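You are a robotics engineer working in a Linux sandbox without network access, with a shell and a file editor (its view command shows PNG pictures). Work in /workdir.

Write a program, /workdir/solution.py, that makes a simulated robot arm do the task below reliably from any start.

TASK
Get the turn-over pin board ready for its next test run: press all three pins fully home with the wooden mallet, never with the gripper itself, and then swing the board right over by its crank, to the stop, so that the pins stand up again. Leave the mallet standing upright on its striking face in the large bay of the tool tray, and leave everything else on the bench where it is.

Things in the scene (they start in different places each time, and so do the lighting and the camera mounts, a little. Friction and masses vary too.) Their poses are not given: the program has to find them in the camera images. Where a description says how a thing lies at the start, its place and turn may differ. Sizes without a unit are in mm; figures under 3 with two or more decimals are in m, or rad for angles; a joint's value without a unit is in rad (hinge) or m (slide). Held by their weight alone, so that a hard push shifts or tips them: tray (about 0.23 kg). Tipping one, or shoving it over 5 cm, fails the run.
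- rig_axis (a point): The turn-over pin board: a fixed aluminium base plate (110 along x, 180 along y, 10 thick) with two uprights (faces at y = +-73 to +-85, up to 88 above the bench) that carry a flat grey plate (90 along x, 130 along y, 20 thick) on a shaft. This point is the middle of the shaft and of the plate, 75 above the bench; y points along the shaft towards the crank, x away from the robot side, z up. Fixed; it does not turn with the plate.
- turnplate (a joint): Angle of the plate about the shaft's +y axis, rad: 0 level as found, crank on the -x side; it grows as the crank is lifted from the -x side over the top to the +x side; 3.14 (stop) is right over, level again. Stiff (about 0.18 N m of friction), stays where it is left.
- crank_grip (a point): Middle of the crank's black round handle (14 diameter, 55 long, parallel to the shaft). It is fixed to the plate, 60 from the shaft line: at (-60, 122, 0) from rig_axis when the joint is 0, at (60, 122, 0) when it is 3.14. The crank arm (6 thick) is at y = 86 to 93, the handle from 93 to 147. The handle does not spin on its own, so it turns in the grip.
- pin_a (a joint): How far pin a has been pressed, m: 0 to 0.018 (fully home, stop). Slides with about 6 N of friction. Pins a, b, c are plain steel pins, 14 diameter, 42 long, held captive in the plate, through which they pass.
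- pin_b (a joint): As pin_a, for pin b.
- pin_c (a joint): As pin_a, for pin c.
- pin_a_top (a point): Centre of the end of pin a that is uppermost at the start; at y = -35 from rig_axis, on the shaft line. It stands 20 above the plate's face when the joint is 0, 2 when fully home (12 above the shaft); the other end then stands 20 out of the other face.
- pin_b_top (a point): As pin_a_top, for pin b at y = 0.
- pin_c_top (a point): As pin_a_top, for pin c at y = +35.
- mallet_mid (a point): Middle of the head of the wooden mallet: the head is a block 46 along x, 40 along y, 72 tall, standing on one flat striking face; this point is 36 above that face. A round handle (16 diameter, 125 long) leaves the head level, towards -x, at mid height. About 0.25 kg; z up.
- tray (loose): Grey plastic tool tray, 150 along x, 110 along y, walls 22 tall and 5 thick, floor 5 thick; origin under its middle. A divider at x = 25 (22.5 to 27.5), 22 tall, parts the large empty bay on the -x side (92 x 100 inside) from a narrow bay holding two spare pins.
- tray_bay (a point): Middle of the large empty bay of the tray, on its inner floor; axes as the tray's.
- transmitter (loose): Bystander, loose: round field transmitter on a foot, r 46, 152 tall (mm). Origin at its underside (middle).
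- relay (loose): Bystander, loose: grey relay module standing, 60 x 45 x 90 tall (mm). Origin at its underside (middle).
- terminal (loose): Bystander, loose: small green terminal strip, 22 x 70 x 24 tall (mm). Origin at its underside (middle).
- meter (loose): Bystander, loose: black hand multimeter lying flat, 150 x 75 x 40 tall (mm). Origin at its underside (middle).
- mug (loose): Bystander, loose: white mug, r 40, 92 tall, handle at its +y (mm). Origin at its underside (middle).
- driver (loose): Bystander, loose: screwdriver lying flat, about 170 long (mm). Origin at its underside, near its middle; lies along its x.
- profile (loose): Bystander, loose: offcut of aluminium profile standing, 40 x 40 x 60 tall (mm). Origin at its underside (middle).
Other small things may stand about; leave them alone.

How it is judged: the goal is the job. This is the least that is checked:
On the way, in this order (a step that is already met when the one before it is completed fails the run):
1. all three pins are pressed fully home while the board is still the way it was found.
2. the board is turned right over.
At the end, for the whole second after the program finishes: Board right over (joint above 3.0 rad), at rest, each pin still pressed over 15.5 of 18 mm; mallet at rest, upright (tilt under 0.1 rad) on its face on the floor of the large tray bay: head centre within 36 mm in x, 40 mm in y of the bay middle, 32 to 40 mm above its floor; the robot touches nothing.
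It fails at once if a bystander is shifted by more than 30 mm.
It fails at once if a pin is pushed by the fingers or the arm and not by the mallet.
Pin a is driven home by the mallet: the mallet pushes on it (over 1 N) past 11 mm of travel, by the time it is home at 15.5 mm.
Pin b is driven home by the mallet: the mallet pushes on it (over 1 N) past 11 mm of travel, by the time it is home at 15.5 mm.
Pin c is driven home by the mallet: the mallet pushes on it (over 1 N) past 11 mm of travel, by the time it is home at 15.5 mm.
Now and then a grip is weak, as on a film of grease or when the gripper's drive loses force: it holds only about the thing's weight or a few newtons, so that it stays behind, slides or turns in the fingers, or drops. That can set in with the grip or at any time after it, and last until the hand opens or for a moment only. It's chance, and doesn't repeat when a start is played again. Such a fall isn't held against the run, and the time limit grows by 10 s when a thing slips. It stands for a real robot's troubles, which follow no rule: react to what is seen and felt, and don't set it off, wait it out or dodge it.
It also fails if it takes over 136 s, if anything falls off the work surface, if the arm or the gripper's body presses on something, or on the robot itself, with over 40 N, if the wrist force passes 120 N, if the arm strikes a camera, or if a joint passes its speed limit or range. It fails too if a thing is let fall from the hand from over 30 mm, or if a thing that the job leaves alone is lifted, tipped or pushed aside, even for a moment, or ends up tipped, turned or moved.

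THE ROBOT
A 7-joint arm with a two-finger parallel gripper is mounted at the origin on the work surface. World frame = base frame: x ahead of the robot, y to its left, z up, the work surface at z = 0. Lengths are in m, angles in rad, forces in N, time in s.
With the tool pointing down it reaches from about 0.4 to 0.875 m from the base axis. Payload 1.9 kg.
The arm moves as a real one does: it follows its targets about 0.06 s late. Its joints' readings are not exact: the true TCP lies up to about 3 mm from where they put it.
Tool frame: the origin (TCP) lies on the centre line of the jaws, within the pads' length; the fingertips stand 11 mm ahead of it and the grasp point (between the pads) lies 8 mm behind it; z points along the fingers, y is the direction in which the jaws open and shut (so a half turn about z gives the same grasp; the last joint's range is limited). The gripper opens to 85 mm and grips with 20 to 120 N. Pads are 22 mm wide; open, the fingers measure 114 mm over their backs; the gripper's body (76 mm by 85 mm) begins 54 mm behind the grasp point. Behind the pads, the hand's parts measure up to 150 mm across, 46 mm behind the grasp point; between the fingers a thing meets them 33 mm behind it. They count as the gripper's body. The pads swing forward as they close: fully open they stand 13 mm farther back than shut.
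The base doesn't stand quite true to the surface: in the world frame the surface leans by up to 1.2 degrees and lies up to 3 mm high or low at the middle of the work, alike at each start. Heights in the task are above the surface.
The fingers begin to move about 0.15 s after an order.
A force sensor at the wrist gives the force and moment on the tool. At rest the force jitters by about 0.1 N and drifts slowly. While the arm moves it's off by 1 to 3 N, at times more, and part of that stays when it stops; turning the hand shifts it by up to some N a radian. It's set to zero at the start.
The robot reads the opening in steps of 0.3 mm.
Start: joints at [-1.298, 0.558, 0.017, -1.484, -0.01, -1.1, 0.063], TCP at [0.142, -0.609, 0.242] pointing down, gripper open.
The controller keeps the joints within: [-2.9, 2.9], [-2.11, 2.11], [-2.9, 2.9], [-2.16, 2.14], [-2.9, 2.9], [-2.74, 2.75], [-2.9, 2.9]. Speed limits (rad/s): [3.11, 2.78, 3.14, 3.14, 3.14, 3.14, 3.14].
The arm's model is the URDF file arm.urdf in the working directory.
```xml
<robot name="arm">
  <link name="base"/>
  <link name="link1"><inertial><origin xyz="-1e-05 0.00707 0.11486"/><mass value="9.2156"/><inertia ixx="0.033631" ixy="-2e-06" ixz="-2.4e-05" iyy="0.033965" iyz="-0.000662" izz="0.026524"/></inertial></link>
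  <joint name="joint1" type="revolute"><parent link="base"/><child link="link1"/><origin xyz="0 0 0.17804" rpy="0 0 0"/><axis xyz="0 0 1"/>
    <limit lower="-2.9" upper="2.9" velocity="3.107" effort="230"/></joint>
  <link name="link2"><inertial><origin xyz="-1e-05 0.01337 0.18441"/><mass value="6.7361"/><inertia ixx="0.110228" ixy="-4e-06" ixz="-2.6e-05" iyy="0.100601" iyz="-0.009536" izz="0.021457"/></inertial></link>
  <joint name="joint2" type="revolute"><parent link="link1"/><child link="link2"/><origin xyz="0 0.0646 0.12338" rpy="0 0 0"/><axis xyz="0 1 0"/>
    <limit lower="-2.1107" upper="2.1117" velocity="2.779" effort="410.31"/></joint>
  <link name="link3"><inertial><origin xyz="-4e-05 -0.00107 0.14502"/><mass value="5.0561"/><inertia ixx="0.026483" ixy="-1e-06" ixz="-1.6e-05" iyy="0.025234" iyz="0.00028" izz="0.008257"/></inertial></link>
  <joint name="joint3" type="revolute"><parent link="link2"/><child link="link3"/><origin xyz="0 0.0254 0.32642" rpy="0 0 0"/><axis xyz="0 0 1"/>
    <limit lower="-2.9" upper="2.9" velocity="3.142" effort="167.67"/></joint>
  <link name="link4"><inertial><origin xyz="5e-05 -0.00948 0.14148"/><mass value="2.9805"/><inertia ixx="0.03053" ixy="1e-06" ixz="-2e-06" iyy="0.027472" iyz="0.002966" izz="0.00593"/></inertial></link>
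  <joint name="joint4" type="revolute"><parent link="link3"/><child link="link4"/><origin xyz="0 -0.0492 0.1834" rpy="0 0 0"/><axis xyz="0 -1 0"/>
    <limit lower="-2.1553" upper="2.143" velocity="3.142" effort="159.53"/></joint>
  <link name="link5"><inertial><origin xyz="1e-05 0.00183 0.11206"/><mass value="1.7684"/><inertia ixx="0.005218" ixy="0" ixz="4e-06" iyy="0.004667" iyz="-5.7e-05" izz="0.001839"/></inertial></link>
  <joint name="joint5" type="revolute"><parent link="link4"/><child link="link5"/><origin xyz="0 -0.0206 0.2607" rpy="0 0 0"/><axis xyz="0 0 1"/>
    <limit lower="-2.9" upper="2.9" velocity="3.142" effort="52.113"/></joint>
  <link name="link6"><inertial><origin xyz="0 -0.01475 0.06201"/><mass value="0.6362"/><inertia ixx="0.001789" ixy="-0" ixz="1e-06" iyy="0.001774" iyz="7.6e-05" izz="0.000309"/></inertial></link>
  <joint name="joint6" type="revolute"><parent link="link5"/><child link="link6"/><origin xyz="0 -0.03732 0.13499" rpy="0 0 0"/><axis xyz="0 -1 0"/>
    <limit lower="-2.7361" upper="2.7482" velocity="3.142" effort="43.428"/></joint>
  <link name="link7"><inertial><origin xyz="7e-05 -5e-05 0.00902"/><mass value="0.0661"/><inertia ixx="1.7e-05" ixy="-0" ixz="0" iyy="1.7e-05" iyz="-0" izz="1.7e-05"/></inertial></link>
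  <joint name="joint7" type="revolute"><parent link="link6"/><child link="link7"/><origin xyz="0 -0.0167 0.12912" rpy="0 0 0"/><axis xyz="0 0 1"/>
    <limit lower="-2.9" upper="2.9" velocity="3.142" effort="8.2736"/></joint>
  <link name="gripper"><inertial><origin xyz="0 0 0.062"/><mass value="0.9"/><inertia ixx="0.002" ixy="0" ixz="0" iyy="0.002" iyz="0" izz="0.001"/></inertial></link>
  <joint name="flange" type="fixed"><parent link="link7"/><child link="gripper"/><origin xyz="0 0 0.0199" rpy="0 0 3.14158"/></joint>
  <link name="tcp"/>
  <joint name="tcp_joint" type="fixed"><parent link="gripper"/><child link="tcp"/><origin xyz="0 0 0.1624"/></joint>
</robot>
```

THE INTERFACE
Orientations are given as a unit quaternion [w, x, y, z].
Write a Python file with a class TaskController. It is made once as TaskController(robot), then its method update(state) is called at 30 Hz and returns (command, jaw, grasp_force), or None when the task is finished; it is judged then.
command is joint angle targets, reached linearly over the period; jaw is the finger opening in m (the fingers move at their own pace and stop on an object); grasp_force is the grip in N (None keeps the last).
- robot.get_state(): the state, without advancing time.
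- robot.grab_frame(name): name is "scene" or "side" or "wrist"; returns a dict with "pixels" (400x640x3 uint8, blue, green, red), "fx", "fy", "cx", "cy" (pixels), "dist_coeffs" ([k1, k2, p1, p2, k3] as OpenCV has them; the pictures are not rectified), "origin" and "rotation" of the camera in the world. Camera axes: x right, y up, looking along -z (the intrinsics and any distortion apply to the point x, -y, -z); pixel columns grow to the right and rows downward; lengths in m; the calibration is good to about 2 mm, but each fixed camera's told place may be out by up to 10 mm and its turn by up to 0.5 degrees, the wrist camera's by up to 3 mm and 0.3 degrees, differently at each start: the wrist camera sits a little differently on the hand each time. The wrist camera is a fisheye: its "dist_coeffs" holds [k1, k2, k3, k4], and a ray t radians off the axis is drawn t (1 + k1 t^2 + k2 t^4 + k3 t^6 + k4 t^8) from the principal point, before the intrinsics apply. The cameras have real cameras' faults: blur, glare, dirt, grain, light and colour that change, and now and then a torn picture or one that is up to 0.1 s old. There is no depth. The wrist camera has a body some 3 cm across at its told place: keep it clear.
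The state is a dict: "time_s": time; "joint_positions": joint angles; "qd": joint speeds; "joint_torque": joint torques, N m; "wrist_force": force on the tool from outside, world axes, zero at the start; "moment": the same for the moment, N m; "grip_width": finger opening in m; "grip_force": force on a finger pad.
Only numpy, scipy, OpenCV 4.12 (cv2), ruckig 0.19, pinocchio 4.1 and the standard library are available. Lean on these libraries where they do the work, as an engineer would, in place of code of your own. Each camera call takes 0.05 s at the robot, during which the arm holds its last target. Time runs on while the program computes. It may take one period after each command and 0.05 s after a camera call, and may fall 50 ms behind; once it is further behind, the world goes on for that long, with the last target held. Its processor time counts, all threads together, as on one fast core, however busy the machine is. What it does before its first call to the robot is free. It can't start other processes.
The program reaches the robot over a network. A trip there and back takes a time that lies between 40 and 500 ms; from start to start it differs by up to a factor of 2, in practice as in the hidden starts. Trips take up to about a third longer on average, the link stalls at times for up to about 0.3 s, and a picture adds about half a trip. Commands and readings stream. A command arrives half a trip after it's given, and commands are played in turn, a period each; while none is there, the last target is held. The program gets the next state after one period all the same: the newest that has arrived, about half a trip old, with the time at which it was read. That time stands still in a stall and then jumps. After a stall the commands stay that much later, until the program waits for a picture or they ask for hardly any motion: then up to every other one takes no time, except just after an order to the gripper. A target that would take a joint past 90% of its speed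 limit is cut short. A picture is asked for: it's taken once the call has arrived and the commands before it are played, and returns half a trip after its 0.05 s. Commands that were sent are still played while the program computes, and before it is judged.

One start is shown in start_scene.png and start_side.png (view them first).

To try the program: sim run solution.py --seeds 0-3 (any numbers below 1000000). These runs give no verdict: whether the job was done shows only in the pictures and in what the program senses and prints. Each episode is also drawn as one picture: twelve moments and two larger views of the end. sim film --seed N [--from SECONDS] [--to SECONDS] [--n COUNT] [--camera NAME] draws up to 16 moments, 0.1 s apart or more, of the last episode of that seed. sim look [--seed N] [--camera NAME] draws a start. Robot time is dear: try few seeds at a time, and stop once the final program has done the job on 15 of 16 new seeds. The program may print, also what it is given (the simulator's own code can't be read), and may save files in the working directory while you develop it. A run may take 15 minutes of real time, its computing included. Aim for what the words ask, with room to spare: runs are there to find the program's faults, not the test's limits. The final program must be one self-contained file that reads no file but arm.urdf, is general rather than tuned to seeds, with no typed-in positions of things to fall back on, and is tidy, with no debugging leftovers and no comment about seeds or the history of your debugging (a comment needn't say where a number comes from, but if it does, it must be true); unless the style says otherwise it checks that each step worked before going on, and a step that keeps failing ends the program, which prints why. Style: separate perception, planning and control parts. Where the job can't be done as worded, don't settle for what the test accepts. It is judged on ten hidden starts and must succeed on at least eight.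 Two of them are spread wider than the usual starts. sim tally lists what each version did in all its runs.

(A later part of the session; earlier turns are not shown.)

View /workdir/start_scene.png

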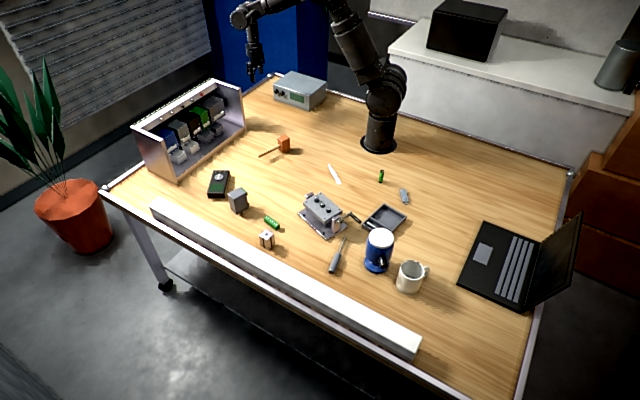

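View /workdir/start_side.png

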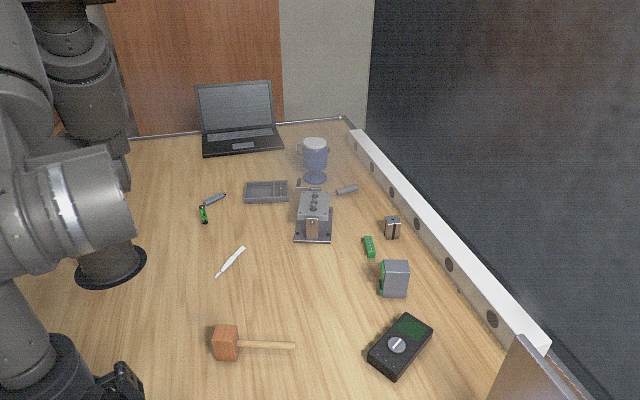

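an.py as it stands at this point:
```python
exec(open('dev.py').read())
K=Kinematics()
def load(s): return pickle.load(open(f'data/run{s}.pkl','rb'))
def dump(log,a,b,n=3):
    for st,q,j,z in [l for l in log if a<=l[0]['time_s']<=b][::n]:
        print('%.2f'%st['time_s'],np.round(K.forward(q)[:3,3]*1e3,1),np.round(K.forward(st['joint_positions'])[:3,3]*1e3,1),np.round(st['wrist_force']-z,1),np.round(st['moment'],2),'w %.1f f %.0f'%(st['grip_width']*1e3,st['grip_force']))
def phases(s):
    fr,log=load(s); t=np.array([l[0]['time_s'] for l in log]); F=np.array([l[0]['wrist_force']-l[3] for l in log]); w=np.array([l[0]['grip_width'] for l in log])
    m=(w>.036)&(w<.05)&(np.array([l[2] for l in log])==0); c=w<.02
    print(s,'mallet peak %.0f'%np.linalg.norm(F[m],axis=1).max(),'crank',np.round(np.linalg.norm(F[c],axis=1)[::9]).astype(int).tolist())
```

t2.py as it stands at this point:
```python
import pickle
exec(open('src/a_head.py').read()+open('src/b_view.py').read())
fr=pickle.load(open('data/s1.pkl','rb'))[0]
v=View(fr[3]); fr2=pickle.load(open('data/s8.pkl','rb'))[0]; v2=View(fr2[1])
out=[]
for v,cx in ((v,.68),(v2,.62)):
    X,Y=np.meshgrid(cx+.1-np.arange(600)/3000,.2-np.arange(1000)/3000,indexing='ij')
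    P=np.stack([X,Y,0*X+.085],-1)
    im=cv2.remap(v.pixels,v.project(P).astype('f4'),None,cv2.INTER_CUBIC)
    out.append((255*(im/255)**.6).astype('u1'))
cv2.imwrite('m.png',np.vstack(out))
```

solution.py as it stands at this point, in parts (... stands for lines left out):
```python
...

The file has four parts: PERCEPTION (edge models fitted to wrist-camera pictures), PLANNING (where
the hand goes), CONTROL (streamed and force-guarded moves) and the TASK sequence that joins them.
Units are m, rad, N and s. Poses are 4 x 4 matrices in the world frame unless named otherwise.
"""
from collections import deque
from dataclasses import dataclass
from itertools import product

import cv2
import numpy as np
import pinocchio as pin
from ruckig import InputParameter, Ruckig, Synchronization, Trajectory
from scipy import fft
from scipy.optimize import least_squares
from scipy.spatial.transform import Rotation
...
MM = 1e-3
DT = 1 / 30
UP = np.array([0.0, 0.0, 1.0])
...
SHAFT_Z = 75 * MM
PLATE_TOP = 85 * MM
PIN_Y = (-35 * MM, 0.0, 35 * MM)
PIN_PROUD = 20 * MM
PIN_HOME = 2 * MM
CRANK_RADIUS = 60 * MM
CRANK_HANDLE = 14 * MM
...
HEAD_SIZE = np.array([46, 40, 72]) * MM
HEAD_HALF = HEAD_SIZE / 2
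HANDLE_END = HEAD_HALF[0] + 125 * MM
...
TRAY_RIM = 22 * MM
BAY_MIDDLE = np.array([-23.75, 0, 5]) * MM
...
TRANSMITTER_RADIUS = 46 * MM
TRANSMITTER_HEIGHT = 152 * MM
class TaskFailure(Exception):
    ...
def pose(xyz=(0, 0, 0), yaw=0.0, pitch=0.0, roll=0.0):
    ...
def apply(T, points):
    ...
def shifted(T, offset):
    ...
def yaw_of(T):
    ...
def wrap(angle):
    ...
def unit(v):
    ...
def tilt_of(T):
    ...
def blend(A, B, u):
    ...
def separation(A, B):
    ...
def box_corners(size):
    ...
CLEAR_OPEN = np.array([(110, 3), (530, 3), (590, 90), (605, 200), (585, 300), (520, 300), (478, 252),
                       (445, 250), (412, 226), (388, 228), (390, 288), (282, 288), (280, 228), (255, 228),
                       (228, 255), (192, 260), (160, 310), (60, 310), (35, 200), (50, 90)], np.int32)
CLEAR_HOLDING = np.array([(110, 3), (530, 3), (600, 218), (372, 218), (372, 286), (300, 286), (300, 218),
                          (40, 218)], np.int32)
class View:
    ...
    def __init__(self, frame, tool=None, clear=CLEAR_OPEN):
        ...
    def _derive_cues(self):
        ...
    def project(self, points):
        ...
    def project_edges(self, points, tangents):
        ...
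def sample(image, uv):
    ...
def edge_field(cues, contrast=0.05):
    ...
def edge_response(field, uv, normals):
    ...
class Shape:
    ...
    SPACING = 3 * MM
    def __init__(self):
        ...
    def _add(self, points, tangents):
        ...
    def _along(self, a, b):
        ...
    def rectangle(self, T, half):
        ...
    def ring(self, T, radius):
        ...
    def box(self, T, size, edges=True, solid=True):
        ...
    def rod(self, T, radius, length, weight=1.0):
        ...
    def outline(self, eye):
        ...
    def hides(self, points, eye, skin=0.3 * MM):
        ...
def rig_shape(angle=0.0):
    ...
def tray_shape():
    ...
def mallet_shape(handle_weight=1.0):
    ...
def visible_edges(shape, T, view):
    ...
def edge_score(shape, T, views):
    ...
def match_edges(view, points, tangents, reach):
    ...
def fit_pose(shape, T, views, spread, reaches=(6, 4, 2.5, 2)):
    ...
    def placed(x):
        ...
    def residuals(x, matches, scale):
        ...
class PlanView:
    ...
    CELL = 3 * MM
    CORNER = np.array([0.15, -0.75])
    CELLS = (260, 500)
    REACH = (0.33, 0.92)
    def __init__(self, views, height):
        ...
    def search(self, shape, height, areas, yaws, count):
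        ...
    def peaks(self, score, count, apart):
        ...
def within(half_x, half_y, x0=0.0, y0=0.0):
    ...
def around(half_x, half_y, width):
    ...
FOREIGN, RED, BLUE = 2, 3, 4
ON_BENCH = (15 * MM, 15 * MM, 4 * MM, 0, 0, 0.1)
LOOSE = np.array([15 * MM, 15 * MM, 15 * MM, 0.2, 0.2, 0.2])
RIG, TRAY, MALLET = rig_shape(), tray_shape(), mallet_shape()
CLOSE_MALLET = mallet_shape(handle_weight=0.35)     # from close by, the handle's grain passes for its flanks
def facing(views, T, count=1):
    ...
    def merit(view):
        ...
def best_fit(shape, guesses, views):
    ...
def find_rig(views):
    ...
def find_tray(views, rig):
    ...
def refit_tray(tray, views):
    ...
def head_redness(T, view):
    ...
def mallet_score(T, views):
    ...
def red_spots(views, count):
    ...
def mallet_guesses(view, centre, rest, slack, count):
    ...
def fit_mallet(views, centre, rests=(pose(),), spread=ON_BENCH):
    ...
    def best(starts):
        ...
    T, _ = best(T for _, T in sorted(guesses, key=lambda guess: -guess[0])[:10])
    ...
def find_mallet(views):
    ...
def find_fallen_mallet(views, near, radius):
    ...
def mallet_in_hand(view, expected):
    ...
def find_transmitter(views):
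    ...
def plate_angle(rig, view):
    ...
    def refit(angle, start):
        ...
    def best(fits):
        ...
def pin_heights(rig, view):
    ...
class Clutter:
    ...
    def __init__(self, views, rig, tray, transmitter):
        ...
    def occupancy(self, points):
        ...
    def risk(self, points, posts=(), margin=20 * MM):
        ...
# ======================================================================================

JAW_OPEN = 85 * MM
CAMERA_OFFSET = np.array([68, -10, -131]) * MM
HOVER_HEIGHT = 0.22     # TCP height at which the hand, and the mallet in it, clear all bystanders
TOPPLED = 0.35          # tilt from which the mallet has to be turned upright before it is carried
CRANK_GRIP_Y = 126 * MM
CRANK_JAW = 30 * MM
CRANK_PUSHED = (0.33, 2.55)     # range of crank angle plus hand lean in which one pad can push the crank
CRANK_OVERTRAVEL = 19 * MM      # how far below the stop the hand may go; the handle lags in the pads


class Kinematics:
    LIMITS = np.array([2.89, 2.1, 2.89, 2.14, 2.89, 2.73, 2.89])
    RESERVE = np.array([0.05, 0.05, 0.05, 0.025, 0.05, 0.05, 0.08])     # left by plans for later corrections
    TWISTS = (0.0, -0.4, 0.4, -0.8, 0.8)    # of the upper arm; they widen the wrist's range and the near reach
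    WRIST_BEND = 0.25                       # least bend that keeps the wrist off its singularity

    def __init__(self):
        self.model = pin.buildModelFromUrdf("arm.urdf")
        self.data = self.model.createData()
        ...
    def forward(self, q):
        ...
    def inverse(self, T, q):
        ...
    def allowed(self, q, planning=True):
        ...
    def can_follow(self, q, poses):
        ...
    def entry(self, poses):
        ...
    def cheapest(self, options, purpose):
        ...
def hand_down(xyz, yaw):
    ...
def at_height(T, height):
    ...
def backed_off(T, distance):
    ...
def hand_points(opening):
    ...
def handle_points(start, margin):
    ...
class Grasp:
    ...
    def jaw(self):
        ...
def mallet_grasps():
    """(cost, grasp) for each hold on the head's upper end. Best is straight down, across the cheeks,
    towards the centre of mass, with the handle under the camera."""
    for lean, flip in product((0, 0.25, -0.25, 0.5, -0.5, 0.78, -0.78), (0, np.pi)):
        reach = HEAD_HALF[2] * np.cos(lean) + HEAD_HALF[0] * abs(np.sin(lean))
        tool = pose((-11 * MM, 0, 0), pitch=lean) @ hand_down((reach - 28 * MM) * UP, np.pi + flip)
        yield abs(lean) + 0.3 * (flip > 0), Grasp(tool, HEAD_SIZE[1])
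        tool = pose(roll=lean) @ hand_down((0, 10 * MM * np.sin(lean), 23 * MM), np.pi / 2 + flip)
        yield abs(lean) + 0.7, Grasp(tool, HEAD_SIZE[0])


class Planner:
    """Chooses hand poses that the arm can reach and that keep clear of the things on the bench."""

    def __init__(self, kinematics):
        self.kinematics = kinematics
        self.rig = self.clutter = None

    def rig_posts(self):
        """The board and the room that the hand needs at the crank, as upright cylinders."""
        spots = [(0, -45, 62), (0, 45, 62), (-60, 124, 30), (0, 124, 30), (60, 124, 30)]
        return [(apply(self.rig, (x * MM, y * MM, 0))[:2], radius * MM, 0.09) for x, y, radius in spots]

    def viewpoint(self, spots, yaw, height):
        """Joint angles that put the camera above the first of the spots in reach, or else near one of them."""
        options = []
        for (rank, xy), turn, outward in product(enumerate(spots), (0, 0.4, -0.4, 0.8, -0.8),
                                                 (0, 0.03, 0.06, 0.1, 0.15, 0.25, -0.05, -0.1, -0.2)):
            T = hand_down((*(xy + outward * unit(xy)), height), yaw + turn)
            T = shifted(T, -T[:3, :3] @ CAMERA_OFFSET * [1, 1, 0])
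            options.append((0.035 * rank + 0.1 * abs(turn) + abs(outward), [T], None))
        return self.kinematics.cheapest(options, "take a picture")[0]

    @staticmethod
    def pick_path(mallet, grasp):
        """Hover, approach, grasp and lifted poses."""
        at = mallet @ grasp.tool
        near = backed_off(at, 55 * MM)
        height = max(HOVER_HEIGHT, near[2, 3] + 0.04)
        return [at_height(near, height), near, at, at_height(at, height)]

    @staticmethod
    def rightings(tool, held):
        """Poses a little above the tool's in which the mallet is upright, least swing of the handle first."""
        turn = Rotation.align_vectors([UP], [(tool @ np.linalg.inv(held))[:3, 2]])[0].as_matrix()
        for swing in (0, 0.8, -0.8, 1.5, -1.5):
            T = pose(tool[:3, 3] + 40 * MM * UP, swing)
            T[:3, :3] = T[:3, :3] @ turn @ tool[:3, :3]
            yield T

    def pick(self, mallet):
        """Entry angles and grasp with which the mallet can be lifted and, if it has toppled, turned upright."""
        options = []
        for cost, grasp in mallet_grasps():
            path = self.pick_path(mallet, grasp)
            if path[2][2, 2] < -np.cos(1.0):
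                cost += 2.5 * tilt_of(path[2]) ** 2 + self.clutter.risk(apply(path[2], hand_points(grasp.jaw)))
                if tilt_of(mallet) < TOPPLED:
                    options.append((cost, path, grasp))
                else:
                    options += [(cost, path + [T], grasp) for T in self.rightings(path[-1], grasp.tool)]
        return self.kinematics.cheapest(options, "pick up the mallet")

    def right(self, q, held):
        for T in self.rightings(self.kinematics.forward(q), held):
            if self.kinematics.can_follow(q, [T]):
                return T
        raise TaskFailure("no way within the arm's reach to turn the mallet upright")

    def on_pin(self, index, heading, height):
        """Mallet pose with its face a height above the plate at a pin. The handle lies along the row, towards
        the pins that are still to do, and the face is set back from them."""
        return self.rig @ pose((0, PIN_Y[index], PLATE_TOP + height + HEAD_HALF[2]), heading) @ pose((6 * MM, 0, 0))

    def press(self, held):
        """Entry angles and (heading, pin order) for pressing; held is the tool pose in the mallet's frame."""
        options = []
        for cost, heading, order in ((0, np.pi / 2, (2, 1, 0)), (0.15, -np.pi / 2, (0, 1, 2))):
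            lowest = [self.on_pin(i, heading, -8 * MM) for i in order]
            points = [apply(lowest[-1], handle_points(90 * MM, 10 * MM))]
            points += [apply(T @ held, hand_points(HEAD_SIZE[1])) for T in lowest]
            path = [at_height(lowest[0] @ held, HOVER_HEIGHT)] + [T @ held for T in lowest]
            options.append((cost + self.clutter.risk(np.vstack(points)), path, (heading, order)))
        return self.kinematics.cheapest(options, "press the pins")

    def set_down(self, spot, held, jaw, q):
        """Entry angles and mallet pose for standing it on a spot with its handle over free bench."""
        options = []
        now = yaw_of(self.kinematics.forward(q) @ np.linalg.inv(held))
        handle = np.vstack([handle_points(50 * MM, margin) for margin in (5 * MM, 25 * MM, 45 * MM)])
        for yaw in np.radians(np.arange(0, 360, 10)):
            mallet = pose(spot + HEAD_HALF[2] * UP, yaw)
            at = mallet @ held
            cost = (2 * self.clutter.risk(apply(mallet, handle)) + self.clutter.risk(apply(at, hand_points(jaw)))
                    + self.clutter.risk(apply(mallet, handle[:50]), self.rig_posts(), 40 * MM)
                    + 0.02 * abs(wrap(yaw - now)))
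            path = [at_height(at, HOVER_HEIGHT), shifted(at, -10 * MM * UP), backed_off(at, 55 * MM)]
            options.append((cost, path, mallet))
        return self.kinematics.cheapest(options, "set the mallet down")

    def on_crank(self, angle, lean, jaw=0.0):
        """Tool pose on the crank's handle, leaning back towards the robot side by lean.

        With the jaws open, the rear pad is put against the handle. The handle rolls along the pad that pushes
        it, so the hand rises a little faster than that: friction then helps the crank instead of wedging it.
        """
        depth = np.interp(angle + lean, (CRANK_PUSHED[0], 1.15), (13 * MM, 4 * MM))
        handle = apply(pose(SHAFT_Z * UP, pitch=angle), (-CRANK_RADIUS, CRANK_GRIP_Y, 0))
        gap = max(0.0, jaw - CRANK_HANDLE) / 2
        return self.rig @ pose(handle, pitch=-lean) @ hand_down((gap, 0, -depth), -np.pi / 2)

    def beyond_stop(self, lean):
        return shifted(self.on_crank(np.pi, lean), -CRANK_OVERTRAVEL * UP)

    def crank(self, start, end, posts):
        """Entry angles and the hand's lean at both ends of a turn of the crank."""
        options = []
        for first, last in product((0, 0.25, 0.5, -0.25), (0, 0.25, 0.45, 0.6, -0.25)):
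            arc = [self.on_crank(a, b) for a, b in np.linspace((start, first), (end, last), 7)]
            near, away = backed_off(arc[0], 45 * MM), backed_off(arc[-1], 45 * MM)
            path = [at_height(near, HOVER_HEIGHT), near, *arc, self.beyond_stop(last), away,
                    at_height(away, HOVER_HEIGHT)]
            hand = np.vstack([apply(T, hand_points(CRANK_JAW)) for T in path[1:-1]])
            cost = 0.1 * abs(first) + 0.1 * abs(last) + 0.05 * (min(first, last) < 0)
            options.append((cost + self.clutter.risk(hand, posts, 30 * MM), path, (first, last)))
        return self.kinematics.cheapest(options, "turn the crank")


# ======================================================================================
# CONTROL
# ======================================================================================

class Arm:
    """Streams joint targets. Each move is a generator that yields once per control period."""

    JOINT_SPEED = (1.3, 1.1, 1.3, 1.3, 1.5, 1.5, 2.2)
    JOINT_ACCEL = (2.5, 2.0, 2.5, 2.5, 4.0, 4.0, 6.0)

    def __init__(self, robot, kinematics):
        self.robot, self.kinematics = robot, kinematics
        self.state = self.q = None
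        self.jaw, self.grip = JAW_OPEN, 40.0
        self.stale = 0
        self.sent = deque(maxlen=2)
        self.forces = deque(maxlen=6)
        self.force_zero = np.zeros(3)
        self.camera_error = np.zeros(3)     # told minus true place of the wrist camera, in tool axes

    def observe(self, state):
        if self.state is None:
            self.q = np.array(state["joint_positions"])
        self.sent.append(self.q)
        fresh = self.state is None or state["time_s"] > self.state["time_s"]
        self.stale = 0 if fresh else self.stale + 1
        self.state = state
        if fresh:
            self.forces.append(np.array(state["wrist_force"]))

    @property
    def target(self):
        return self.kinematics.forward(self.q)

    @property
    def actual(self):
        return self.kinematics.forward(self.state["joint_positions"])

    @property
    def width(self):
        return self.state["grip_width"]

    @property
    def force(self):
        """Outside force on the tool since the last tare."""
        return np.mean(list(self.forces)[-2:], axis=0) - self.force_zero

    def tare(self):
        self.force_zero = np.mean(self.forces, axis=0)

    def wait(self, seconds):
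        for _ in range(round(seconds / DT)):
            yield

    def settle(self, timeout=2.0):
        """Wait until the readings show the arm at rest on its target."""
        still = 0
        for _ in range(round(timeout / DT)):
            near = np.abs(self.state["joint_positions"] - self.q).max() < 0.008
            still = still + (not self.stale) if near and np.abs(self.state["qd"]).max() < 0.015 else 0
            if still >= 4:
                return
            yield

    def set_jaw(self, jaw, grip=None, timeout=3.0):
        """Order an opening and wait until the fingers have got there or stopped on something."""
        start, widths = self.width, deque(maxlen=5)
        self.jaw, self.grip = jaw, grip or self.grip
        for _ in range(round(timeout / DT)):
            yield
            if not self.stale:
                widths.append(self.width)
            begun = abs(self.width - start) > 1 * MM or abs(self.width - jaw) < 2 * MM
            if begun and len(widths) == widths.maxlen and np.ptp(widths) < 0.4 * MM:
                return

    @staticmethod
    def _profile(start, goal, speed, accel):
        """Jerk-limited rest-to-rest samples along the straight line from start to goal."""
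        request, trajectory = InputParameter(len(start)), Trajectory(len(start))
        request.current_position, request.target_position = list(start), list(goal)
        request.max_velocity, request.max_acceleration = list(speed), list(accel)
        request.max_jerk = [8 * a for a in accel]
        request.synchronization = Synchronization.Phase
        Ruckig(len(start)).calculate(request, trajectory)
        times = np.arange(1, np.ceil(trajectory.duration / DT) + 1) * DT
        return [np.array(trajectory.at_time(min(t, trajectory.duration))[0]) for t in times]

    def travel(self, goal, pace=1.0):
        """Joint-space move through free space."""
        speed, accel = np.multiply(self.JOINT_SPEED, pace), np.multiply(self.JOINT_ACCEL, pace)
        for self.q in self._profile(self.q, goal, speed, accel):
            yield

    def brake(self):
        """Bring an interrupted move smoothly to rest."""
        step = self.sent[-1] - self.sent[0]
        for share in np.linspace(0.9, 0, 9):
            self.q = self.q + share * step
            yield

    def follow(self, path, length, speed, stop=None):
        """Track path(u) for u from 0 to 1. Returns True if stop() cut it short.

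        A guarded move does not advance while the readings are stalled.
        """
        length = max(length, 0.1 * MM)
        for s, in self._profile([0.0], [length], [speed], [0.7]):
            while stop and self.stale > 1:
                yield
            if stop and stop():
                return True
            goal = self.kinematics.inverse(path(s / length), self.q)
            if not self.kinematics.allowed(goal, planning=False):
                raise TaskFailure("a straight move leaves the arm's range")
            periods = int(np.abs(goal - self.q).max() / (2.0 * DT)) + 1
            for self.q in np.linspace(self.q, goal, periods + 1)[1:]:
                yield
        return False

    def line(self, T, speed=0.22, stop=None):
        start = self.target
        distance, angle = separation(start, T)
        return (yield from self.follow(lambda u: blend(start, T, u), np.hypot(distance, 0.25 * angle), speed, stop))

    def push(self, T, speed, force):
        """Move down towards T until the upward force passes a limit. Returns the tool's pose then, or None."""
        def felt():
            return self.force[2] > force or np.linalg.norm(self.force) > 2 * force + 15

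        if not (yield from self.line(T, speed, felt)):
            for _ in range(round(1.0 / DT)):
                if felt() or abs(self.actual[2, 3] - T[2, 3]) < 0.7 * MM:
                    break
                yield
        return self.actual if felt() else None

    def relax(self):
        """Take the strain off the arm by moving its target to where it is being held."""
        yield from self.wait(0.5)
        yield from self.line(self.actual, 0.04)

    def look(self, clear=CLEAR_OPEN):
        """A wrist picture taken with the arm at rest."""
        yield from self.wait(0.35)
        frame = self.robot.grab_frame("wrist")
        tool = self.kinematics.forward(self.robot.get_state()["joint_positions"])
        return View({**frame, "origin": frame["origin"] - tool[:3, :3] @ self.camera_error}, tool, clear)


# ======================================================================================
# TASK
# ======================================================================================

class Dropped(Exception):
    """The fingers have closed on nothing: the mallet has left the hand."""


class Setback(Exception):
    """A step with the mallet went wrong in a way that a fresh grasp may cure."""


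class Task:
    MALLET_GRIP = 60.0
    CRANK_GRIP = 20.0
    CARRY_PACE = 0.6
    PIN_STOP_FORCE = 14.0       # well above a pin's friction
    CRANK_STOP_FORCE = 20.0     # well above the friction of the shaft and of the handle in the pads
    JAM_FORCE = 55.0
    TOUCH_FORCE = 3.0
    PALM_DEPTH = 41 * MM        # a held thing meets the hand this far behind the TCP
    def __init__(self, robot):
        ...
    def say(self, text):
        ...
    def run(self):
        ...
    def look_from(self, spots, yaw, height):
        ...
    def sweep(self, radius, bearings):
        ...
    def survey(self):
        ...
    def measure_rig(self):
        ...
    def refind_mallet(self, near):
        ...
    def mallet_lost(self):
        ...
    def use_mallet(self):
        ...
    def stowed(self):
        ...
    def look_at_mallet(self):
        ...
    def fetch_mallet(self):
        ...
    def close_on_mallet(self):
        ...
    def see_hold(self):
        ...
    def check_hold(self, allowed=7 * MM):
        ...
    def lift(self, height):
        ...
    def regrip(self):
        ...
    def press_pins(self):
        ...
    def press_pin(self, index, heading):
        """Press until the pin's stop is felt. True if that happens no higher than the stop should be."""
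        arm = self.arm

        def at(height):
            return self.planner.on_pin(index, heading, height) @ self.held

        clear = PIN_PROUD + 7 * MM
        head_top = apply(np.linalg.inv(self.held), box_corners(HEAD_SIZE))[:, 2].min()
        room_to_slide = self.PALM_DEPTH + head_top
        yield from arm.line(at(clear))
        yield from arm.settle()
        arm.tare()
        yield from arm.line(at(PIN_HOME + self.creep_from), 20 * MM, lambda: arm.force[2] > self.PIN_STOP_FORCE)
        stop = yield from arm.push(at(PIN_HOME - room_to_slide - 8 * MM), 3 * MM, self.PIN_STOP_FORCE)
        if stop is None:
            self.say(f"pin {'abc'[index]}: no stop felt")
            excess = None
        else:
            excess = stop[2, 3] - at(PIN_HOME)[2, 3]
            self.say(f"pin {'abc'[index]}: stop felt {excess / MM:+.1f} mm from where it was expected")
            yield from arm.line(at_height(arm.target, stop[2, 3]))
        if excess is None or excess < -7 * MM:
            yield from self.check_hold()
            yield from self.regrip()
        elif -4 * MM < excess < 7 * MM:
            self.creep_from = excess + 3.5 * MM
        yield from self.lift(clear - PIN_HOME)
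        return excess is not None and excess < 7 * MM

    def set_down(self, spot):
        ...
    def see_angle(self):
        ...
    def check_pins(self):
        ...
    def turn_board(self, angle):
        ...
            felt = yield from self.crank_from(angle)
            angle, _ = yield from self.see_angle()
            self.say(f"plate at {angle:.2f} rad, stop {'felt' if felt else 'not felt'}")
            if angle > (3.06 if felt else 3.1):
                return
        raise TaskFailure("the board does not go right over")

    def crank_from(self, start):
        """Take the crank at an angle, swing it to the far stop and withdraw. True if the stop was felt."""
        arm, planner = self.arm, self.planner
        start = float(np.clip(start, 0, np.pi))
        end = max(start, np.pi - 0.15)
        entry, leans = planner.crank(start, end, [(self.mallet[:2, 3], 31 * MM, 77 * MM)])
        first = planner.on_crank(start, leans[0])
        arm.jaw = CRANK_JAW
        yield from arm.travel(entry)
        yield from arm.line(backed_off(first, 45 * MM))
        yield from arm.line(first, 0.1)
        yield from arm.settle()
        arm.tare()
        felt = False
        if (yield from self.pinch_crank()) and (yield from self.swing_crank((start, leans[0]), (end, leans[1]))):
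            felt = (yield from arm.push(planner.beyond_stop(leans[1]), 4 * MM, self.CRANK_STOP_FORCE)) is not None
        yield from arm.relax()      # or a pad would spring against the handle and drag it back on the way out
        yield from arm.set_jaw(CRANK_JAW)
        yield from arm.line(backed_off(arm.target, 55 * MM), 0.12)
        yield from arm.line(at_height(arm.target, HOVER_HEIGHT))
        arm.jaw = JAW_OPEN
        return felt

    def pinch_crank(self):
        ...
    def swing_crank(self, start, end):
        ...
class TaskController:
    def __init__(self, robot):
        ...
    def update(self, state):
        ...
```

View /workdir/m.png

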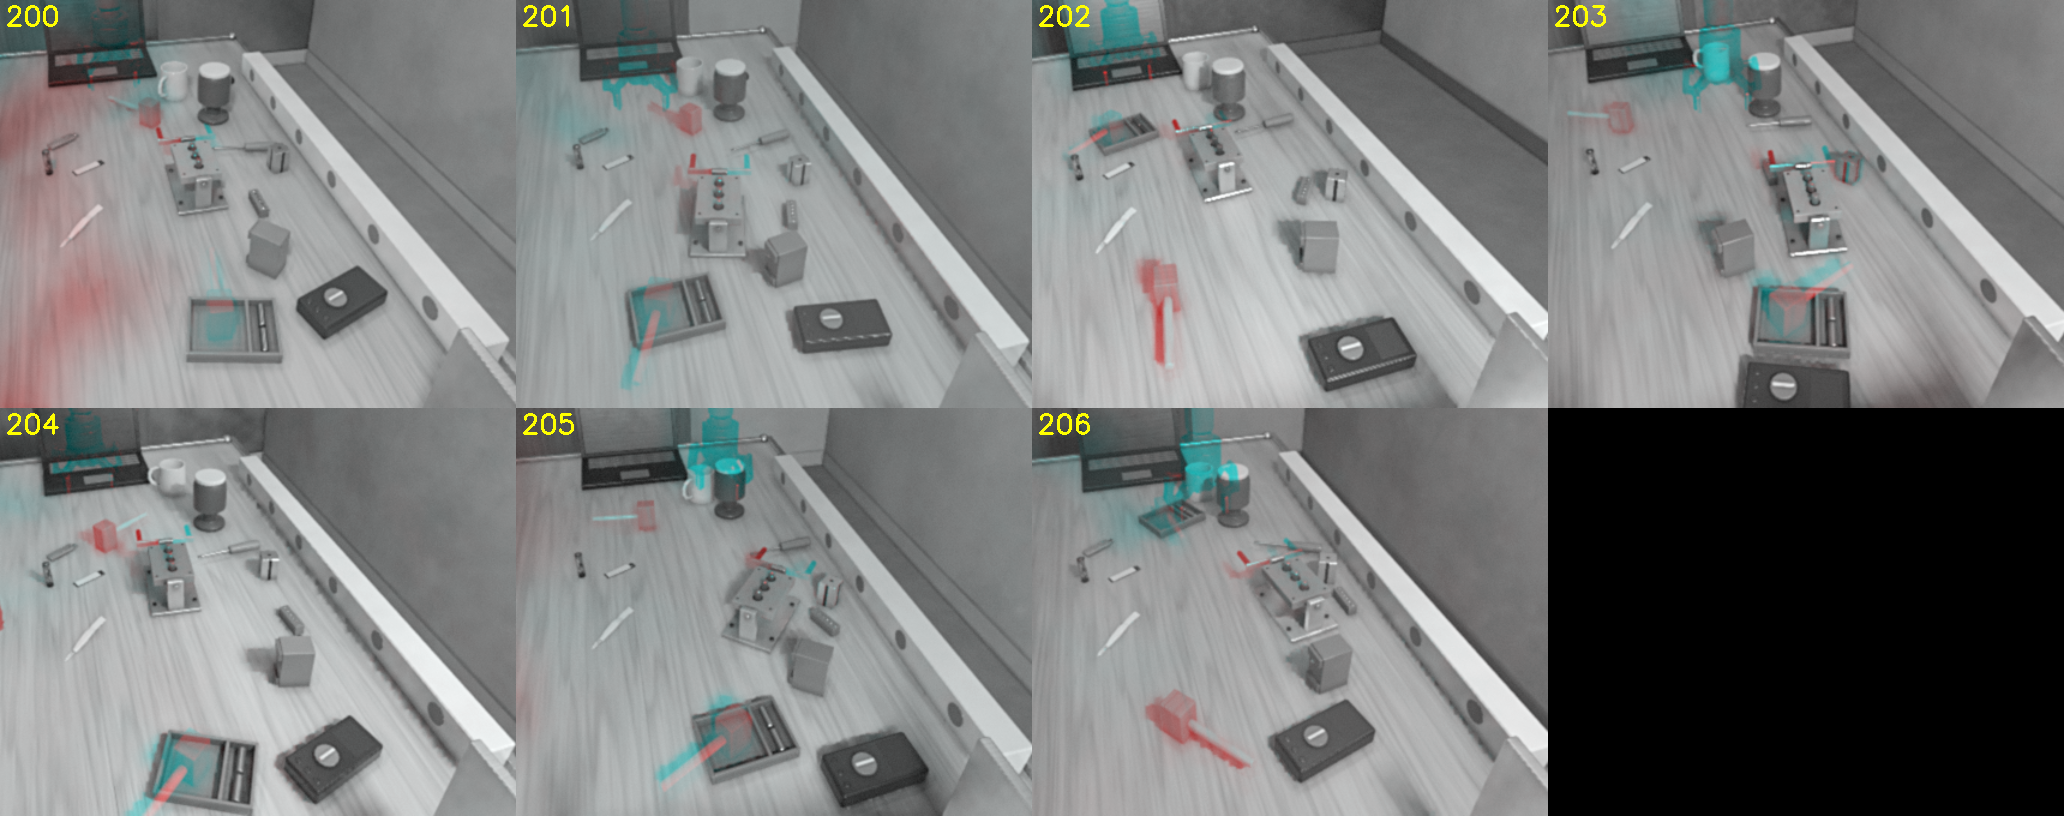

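```bash
cd /workdir && sim film --seed 203 --from 73 --to 81.5 --n 16 --camera wrist; cp pics/part_15_203.png m.png;  sim film --seed 203 --from 62 --to 82 --n 4 --camera wrist; cp pics/part_16_203.png m2.png
```

View /workdir/m.png

View /workdir/m2.png

```text
picture: /workdir/pics/part_15_203.png
picture: /workdir/pics/part_16_203.png
```

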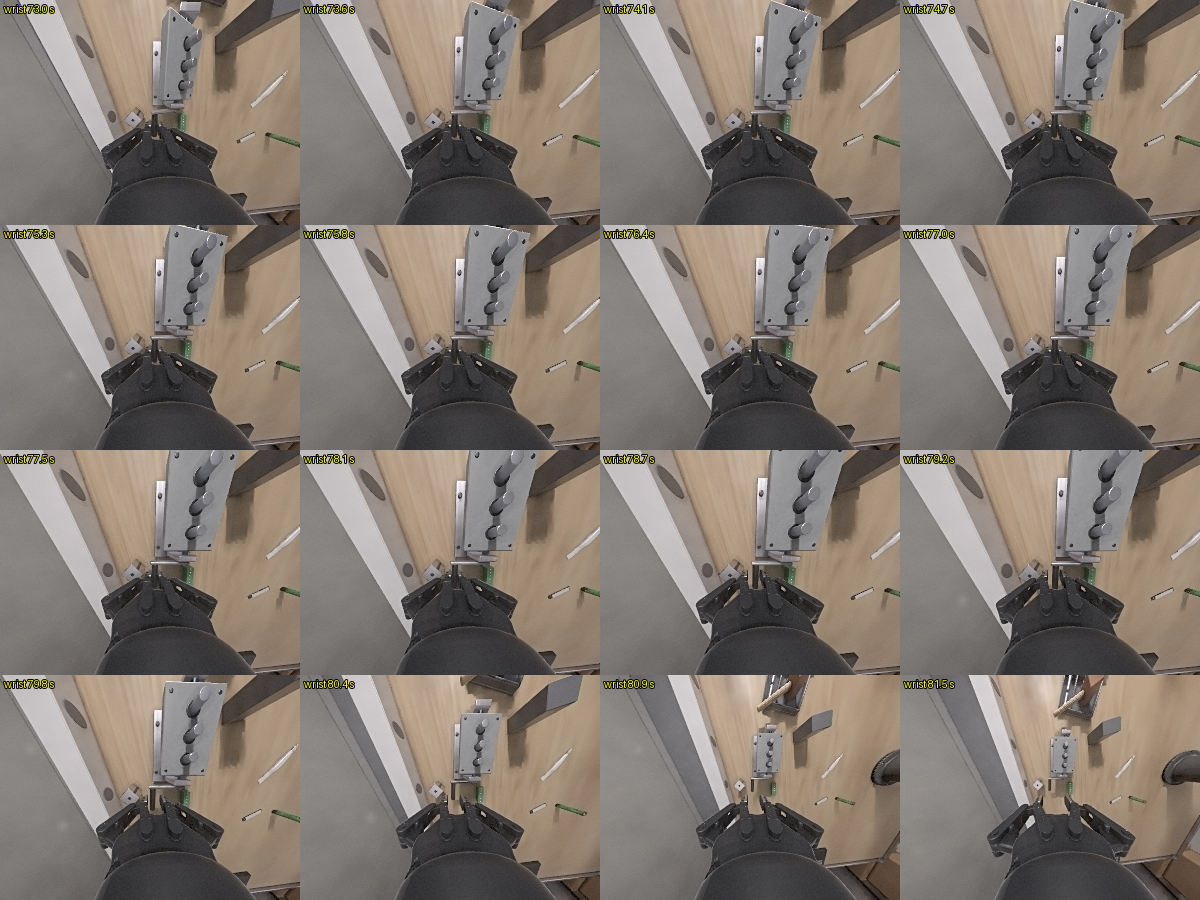

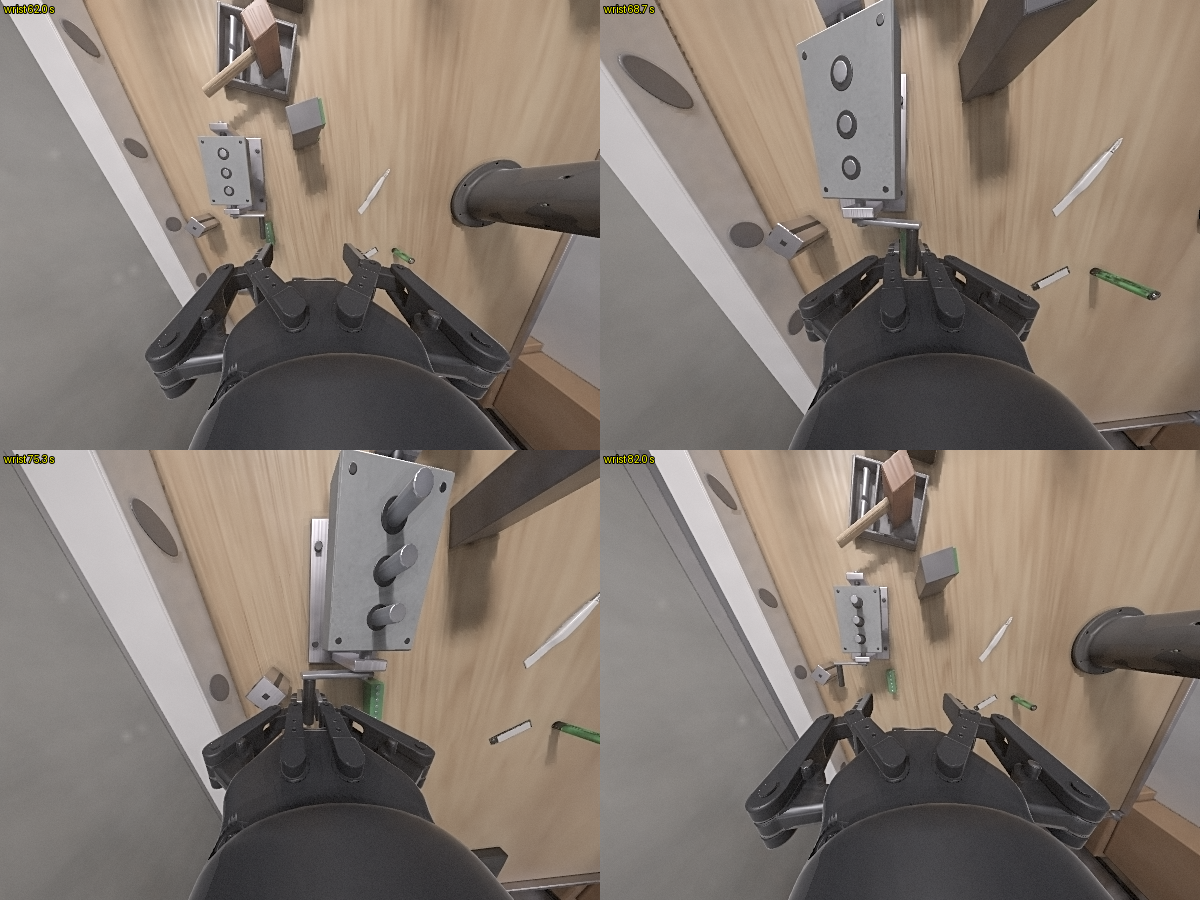

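```bash
cd /workdir && cp -r src src_v20 && cp solution.py solution_v20.py && python3 - <<'E'
def sub(f,a,b):
    s=open(f).read(); assert s.count(a)==1,(f,a); open(f,'w').write(s.replace(a,b))
def between(f,a,b,new):
    s=open(f).read(); i=s.index(a); j=s.index(b,i) if b else len(s); open(f,'w').write(s[:i]+new+s[j:])
P='src/d_plan.py'
between(P,'CRANK_JAW = 30','\n\nclass Kinematics','''CRANK_JAW = 30 * MM     # opening with which the fingers pass the crank's handle
CAGE_JAW = CRANK_HANDLE + 5 * MM
TIPS_JAW = 5 * MM
FINGERTIP = 11 * MM     # ahead of the TCP
CRANK_PUSHED = (0.33, 2.7)      # range of crank angle plus hand lean in which one pad can push the crank
CRANK_RUN_UP = np.array([0.15, 0.0])    # (angle, lean) by which the fingertips start short of the handle
CRANK_CREEP = 0.12      # last part of the turn, in which the stop is felt for
''')
between(P,'    def beyond_stop','\n\n# =====','''    def over_crank(self, angle, lean):
        """Tool pose with the fingertips on top of the crank's handle, which rolls on them without sliding."""
        handle = apply(pose(SHAFT_Z * UP, pitch=angle), (-CRANK_RADIUS, CRANK_GRIP_Y, 0))
        offset = CRANK_HANDLE / 2 * np.array([angle + lean - np.pi, 0, 1]) + FINGERTIP * UP
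        return self.rig @ pose(handle, pitch=-lean) @ hand_down(offset, -np.pi / 2)

    def beyond_stop(self, lean):
        return shifted(self.over_crank(np.pi, lean), -10 * MM * UP)

    def crank(self, angle, posts):
        """Entry angles and (approach pose, marks) for turning the crank from an angle to the stop.

        The four marks, each (angle, lean of the hand), bound the stretches in which the handle is pinched,
        pushed by one pad and pressed by the fingertips. A stretch may be empty.
        """
        options = []
        for first, last in product((0, 0.25, 0.5, -0.25), (0, 0.25, 0.45, 0.6, -0.25)):
            start, end = np.array([min(angle, np.pi - CRANK_CREEP), first]), np.array([np.pi - CRANK_CREEP, last])
            shares = np.interp(CRANK_PUSHED, (start.sum(), end.sum()), (0, 1))
            marks = [start + share * (end - start) for share in (0, *shares, 1)]
            held = [self.on_crank(*mark) for mark in np.linspace(start, marks[2], 6 if shares[1] > 0 else 0)]
            pressed = [self.over_crank(*mark) for mark in np.linspace(marks[2] - CRANK_RUN_UP, end, 3)]
            held.insert(0, backed_off([*held, *pressed][0], 45 * MM))
            pressed += [self.beyond_stop(last), backed_off(pressed[-1], 30 * MM)]
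            hand = np.vstack([apply(T, hand_points(CRANK_JAW)) for T in held + pressed[:1]]
                             + [apply(T, hand_points(TIPS_JAW)) for T in pressed[1:]])
            path = [at_height(held[0], HOVER_HEIGHT), *held, *pressed, at_height(pressed[-1], HOVER_HEIGHT)]
            cost = 0.1 * abs(first) + 0.1 * abs(last) + 0.05 * (min(first, last) < 0)
            options.append((cost + self.clutter.risk(hand, posts, 30 * MM), path, (held[0], marks)))
        return self.kinematics.cheapest(options, "turn the crank")
''')
between('src/e_control.py','    def relax','    def look','')
T='src/f_task.py'
sub(T,'''    PIN_STOP_FORCE = 14.0       # well above a pin's friction
    CRANK_STOP_FORCE = 20.0     # well above the friction of the shaft and of the handle in the pads
    JAM_FORCE = 55.0
''','''    STOP_FORCE = 14.0           # well above the friction of a pin or of the crank
    JAM_FORCE = 55.0
''')
s=open(T).read().replace('self.PIN_STOP_FORCE','self.STOP_FORCE'); open(T,'w').write(s)
between(T,'    def crank_from','\n\nclass TaskController','''    def crank_from(self, angle):
        """Take the crank at an angle, swing it to the far stop and withdraw. True if the stop was felt."""
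        arm = self.arm
        entry, (approach, marks) = self.planner.crank(max(angle, 0.0), [(self.mallet[:2, 3], 31 * MM, 77 * MM)])
        arm.jaw = CRANK_JAW
        yield from arm.travel(entry)
        yield from arm.line(approach)
        felt = (yield from self.swing_crank(*marks[:3])) and (yield from self.press_crank(*marks[2:]))
        yield from arm.line(backed_off(arm.target, 40 * MM), 0.12)
        yield from arm.line(at_height(arm.target, HOVER_HEIGHT))
        arm.jaw = JAW_OPEN
        return felt

    def follow_crank(self, place, start, end, speed):
        """Move the hand through place(angle, lean) between two such pairs. False if the crank jams."""
        jammed = yield from self.arm.follow(lambda u: place(*(start + u * (end - start))),
                                            CRANK_RADIUS * np.abs(end - start).max(), speed,
                                            lambda: np.linalg.norm(self.arm.force) > self.JAM_FORCE)
        if jammed:
            self.say("the crank jammed")
        return not jammed

    def swing_crank(self, start, middle, end):
        """Lift the crank in a pinch, push it over the top with one pad and let go. False if that fails."""
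        arm, planner = self.arm, self.planner
        if np.array_equal(start, end):
            return True
        yield from arm.line(planner.on_crank(*start), 0.1)
        yield from arm.settle()
        arm.tare()
        yield from arm.set_jaw(0.0, self.CRANK_GRIP)
        moved = False
        if abs(arm.width - CRANK_HANDLE) > 4 * MM:
            self.say(f"the fingers closed to {arm.width / MM:.0f} mm, which is not the crank's handle")
        elif (yield from self.follow_crank(planner.on_crank, start, middle, 0.03)):
            yield from arm.set_jaw(CAGE_JAW)
            yield from arm.line(planner.on_crank(*middle, CAGE_JAW), 0.02)
            moved = yield from self.follow_crank(partial(planner.on_crank, jaw=CAGE_JAW), middle, end, 0.05)
        yield from arm.set_jaw(CRANK_JAW)
        return moved

    def press_crank(self, start, end):
        """Press the crank down with the fingertips, which so stay above what stands by. True if the stop is felt."""
        arm, planner = self.arm, self.planner
        yield from arm.line(planner.over_crank(*(start - CRANK_RUN_UP)), 0.08)
        yield from arm.set_jaw(TIPS_JAW)
        yield from arm.settle()
        arm.tare()
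        if not (yield from self.follow_crank(planner.over_crank, start - CRANK_RUN_UP, end, 0.025)):
            return False
        return (yield from arm.push(planner.beyond_stop(end[1]), 3 * MM, self.STOP_FORCE)) is not None
''')
sub('src/a_head.py','from itertools','from functools import partial\nfrom itertools')
E
cat src/[a-f]*.py > solution.py; awk 'length>120' solution.py; cat > t13.py <<'E'
exec(open('solution.py').read())
K=Kinematics(); P=Planner(K)
class C:
    def risk(s,*a): return 0
P.clutter=C(); rng=np.random.default_rng(0); bad=0
for i in range(100):
    P.rig=pose((rng.uniform(.42,.72),rng.uniform(-.2,.2),0),rng.uniform(-.7,.7))
    a=[0,0,0,1.2,2.2,2.8,3.04,3.2][i%8]
    try:
        q,(ap,m)=P.crank(a,[])
        if i<8: print(a,np.round(m,2).tolist(),np.round(ap[:3,3],3))
    except TaskFailure: bad+=1; print('fail',P.rig[:2,3],yaw_of(P.rig),a)
print(bad)
E
python3 t13.py
```

```text
Traceback (most recent call last):
  File "<stdin>", line 14, in <module>
  File "<stdin>", line 4, in between
ValueError: substring not found
Traceback (most recent call last):
  File "/workdir/t13.py", line 10, in <module>
    q,(ap,m)=P.crank(a,[])
             ~~~~~~~^^^^^^
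TypeError: Planner.crank() missing 1 required positional argument: 'posts'
```

```bash
cd /workdir && tail -c 200 src/d_plan.py | cat -A | tail -4; head -3 src/e_control.py; python3 - <<'E'
def sub(f,a,b):
    s=open(f).read(); assert s.count(a)==1,(f,a); open(f,'w').write(s.replace(a,b))
def between(f,a,b,new):
    s=open(f).read(); i=s.index(a); j=s.index(b,i) if b else len(s.rstrip('\n'))+1; open(f,'w').write(s[:i]+new+s[j:])
P='src/d_plan.py'
between(P,'    def beyond_stop',None,'''    def over_crank(self, angle, lean):
        """Tool pose with the fingertips on top of the crank's handle, which rolls on them without sliding."""
        handle = apply(pose(SHAFT_Z * UP, pitch=angle), (-CRANK_RADIUS, CRANK_GRIP_Y, 0))
        offset = CRANK_HANDLE / 2 * np.array([angle + lean - np.pi, 0, 1]) + FINGERTIP * UP
        return self.rig @ pose(handle, pitch=-lean) @ hand_down(offset, -np.pi / 2)

    def beyond_stop(self, lean):
        return shifted(self.over_crank(np.pi, lean), -10 * MM * UP)

    def crank(self, angle, posts):
        """Entry angles and (approach pose, marks) for turning the crank from an angle to the stop.

        The four marks, each (angle, lean of the hand), bound the stretches in which the handle is pinched,
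        pushed by one pad and pressed by the fingertips. A stretch may be empty.
        """
        options = []
        for first, last in product((0, 0.25, 0.5, -0.25), (0, 0.25, 0.45, 0.6, -0.25)):
            start, end = np.array([min(angle, np.pi - CRANK_CREEP), first]), np.array([np.pi - CRANK_CREEP, last])
            shares = np.interp(CRANK_PUSHED, (start.sum(), end.sum()), (0, 1))
            marks = [start + share * (end - start) for share in (0, *shares, 1)]
            held = [self.on_crank(*mark) for mark in np.linspace(start, marks[2], 6 if shares[1] > 0 else 0)]
            pressed = [self.over_crank(*mark) for mark in np.linspace(marks[2] - CRANK_RUN_UP, end, 3)]
            held.insert(0, backed_off([*held, *pressed][0], 45 * MM))
            pressed += [self.beyond_stop(last), backed_off(pressed[-1], 30 * MM)]
            hand = np.vstack([apply(T, hand_points(CRANK_JAW)) for T in held + pressed[:1]]
                             + [apply(T, hand_points(TIPS_JAW)) for T in pressed[1:]])
            path = [at_height(held[0], HOVER_HEIGHT), *held, *pressed, at_height(pressed[-1], HOVER_HEIGHT)]
            cost = 0.1 * abs(first) + 0.1 * abs(last) + 0.05 * (min(first, last) < 0)
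            options.append((cost + self.clutter.risk(hand, posts, 30 * MM), path, (held[0], marks)))
        return self.kinematics.cheapest(options, "turn the crank")
''')
between('src/e_control.py','    def relax','    def look','')
T='src/f_task.py'
sub(T,'''    PIN_STOP_FORCE = 14.0       # well above a pin's friction
    CRANK_STOP_FORCE = 20.0     # well above the friction of the shaft and of the handle in the pads
    JAM_FORCE = 55.0
''','''    STOP_FORCE = 14.0           # well above the friction of a pin or of the crank
    JAM_FORCE = 55.0
''')
s=open(T).read().replace('self.PIN_STOP_FORCE','self.STOP_FORCE'); open(T,'w').write(s)
between(T,'    def crank_from','\n\nclass TaskController','''    def crank_from(self, angle):
        """Take the crank at an angle, swing it to the far stop and withdraw. True if the stop was felt."""
        arm = self.arm
        entry, (approach, marks) = self.planner.crank(max(angle, 0.0), [(self.mallet[:2, 3], 31 * MM, 77 * MM)])
        arm.jaw = CRANK_JAW
        yield from arm.travel(entry)
        yield from arm.line(approach)
        felt = (yield from self.swing_crank(*marks[:3])) and (yield from self.press_crank(*marks[2:]))
        yield from arm.line(backed_off(arm.target, 40 * MM), 0.12)
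        yield from arm.line(at_height(arm.target, HOVER_HEIGHT))
        arm.jaw = JAW_OPEN
        return felt

    def follow_crank(self, place, start, end, speed):
        """Move the hand through place(angle, lean) between two such pairs. False if the crank jams."""
        jammed = yield from self.arm.follow(lambda u: place(*(start + u * (end - start))),
                                            CRANK_RADIUS * np.abs(end - start).max(), speed,
                                            lambda: np.linalg.norm(self.arm.force) > self.JAM_FORCE)
        if jammed:
            self.say("the crank jammed")
        return not jammed

    def swing_crank(self, start, middle, end):
        """Lift the crank in a pinch, push it over the top with one pad and let go. False if that fails."""
        arm, planner = self.arm, self.planner
        if np.array_equal(start, end):
            return True
        yield from arm.line(planner.on_crank(*start), 0.1)
        yield from arm.settle()
        arm.tare()
        yield from arm.set_jaw(0.0, self.CRANK_GRIP)
        moved = False
        if abs(arm.width - CRANK_HANDLE) > 4 * MM:
            self.say(f"the fingers closed to {arm.width / MM:.0f} mm, which is not the crank's handle")
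        elif (yield from self.follow_crank(planner.on_crank, start, middle, 0.03)):
            yield from arm.set_jaw(CAGE_JAW)
            yield from arm.line(planner.on_crank(*middle, CAGE_JAW), 0.02)
            moved = yield from self.follow_crank(partial(planner.on_crank, jaw=CAGE_JAW), middle, end, 0.05)
        yield from arm.set_jaw(CRANK_JAW)
        return moved

    def press_crank(self, start, end):
        """Press the crank down with the fingertips, which keeps them above low things. True if the stop is felt."""
        arm, planner = self.arm, self.planner
        yield from arm.line(planner.over_crank(*(start - CRANK_RUN_UP)), 0.08)
        yield from arm.set_jaw(TIPS_JAW)
        yield from arm.settle()
        arm.tare()
        if not (yield from self.follow_crank(planner.over_crank, start - CRANK_RUN_UP, end, 0.025)):
            return False
        return (yield from arm.push(planner.beyond_stop(end[1]), 3 * MM, self.STOP_FORCE)) is not None
''')
sub('src/a_head.py','from itertools','from functools import partial\nfrom itertools')
E
cat src/[a-f]*.py > solution.py; awk 'length>120' solution.py; python3 t13.py
```

```text
            options.append((cost + self.clutter.risk(hand, posts, 30 * MM), path, (first, last)))$
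        return self.kinematics.cheapest(options, "turn the crank")$
$
$
# ======================================================================================
# CONTROL
# ======================================================================================
0 [[0.0, 0.0], [0.33, 0.0], [2.7, 0.0], [3.02, 0.0]] [0.639 0.045 0.107]
0 [[0.0, 0.0], [0.33, 0.0], [2.7, 0.0], [3.02, 0.0]] [0.306 0.198 0.107]
0 [[0.0, 0.0], [0.33, 0.0], [2.7, 0.0], [3.02, 0.0]] [0.534 0.214 0.107]
1.2 [[1.2, 0.0], [1.2, 0.0], [2.7, 0.0], [3.02, 0.0]] [0.765 0.237 0.172]
2.2 [[2.2, 0.0], [2.2, 0.0], [2.7, 0.0], [3.02, 0.0]] [ 0.671 -0.056  0.165]
2.8 [[2.8, 0.0], [2.8, 0.0], [2.8, 0.0], [3.02, 0.0]] [0.515 0.274 0.166]
3.04 [[3.02, 0.0], [3.02, 0.0], [3.02, 0.0], [3.02, 0.0]] [0.631 0.034 0.154]
3.2 [[3.02, 0.0], [3.02, 0.0], [3.02, 0.0], [3.02, 0.0]] [0.486 0.203 0.154]
0
```

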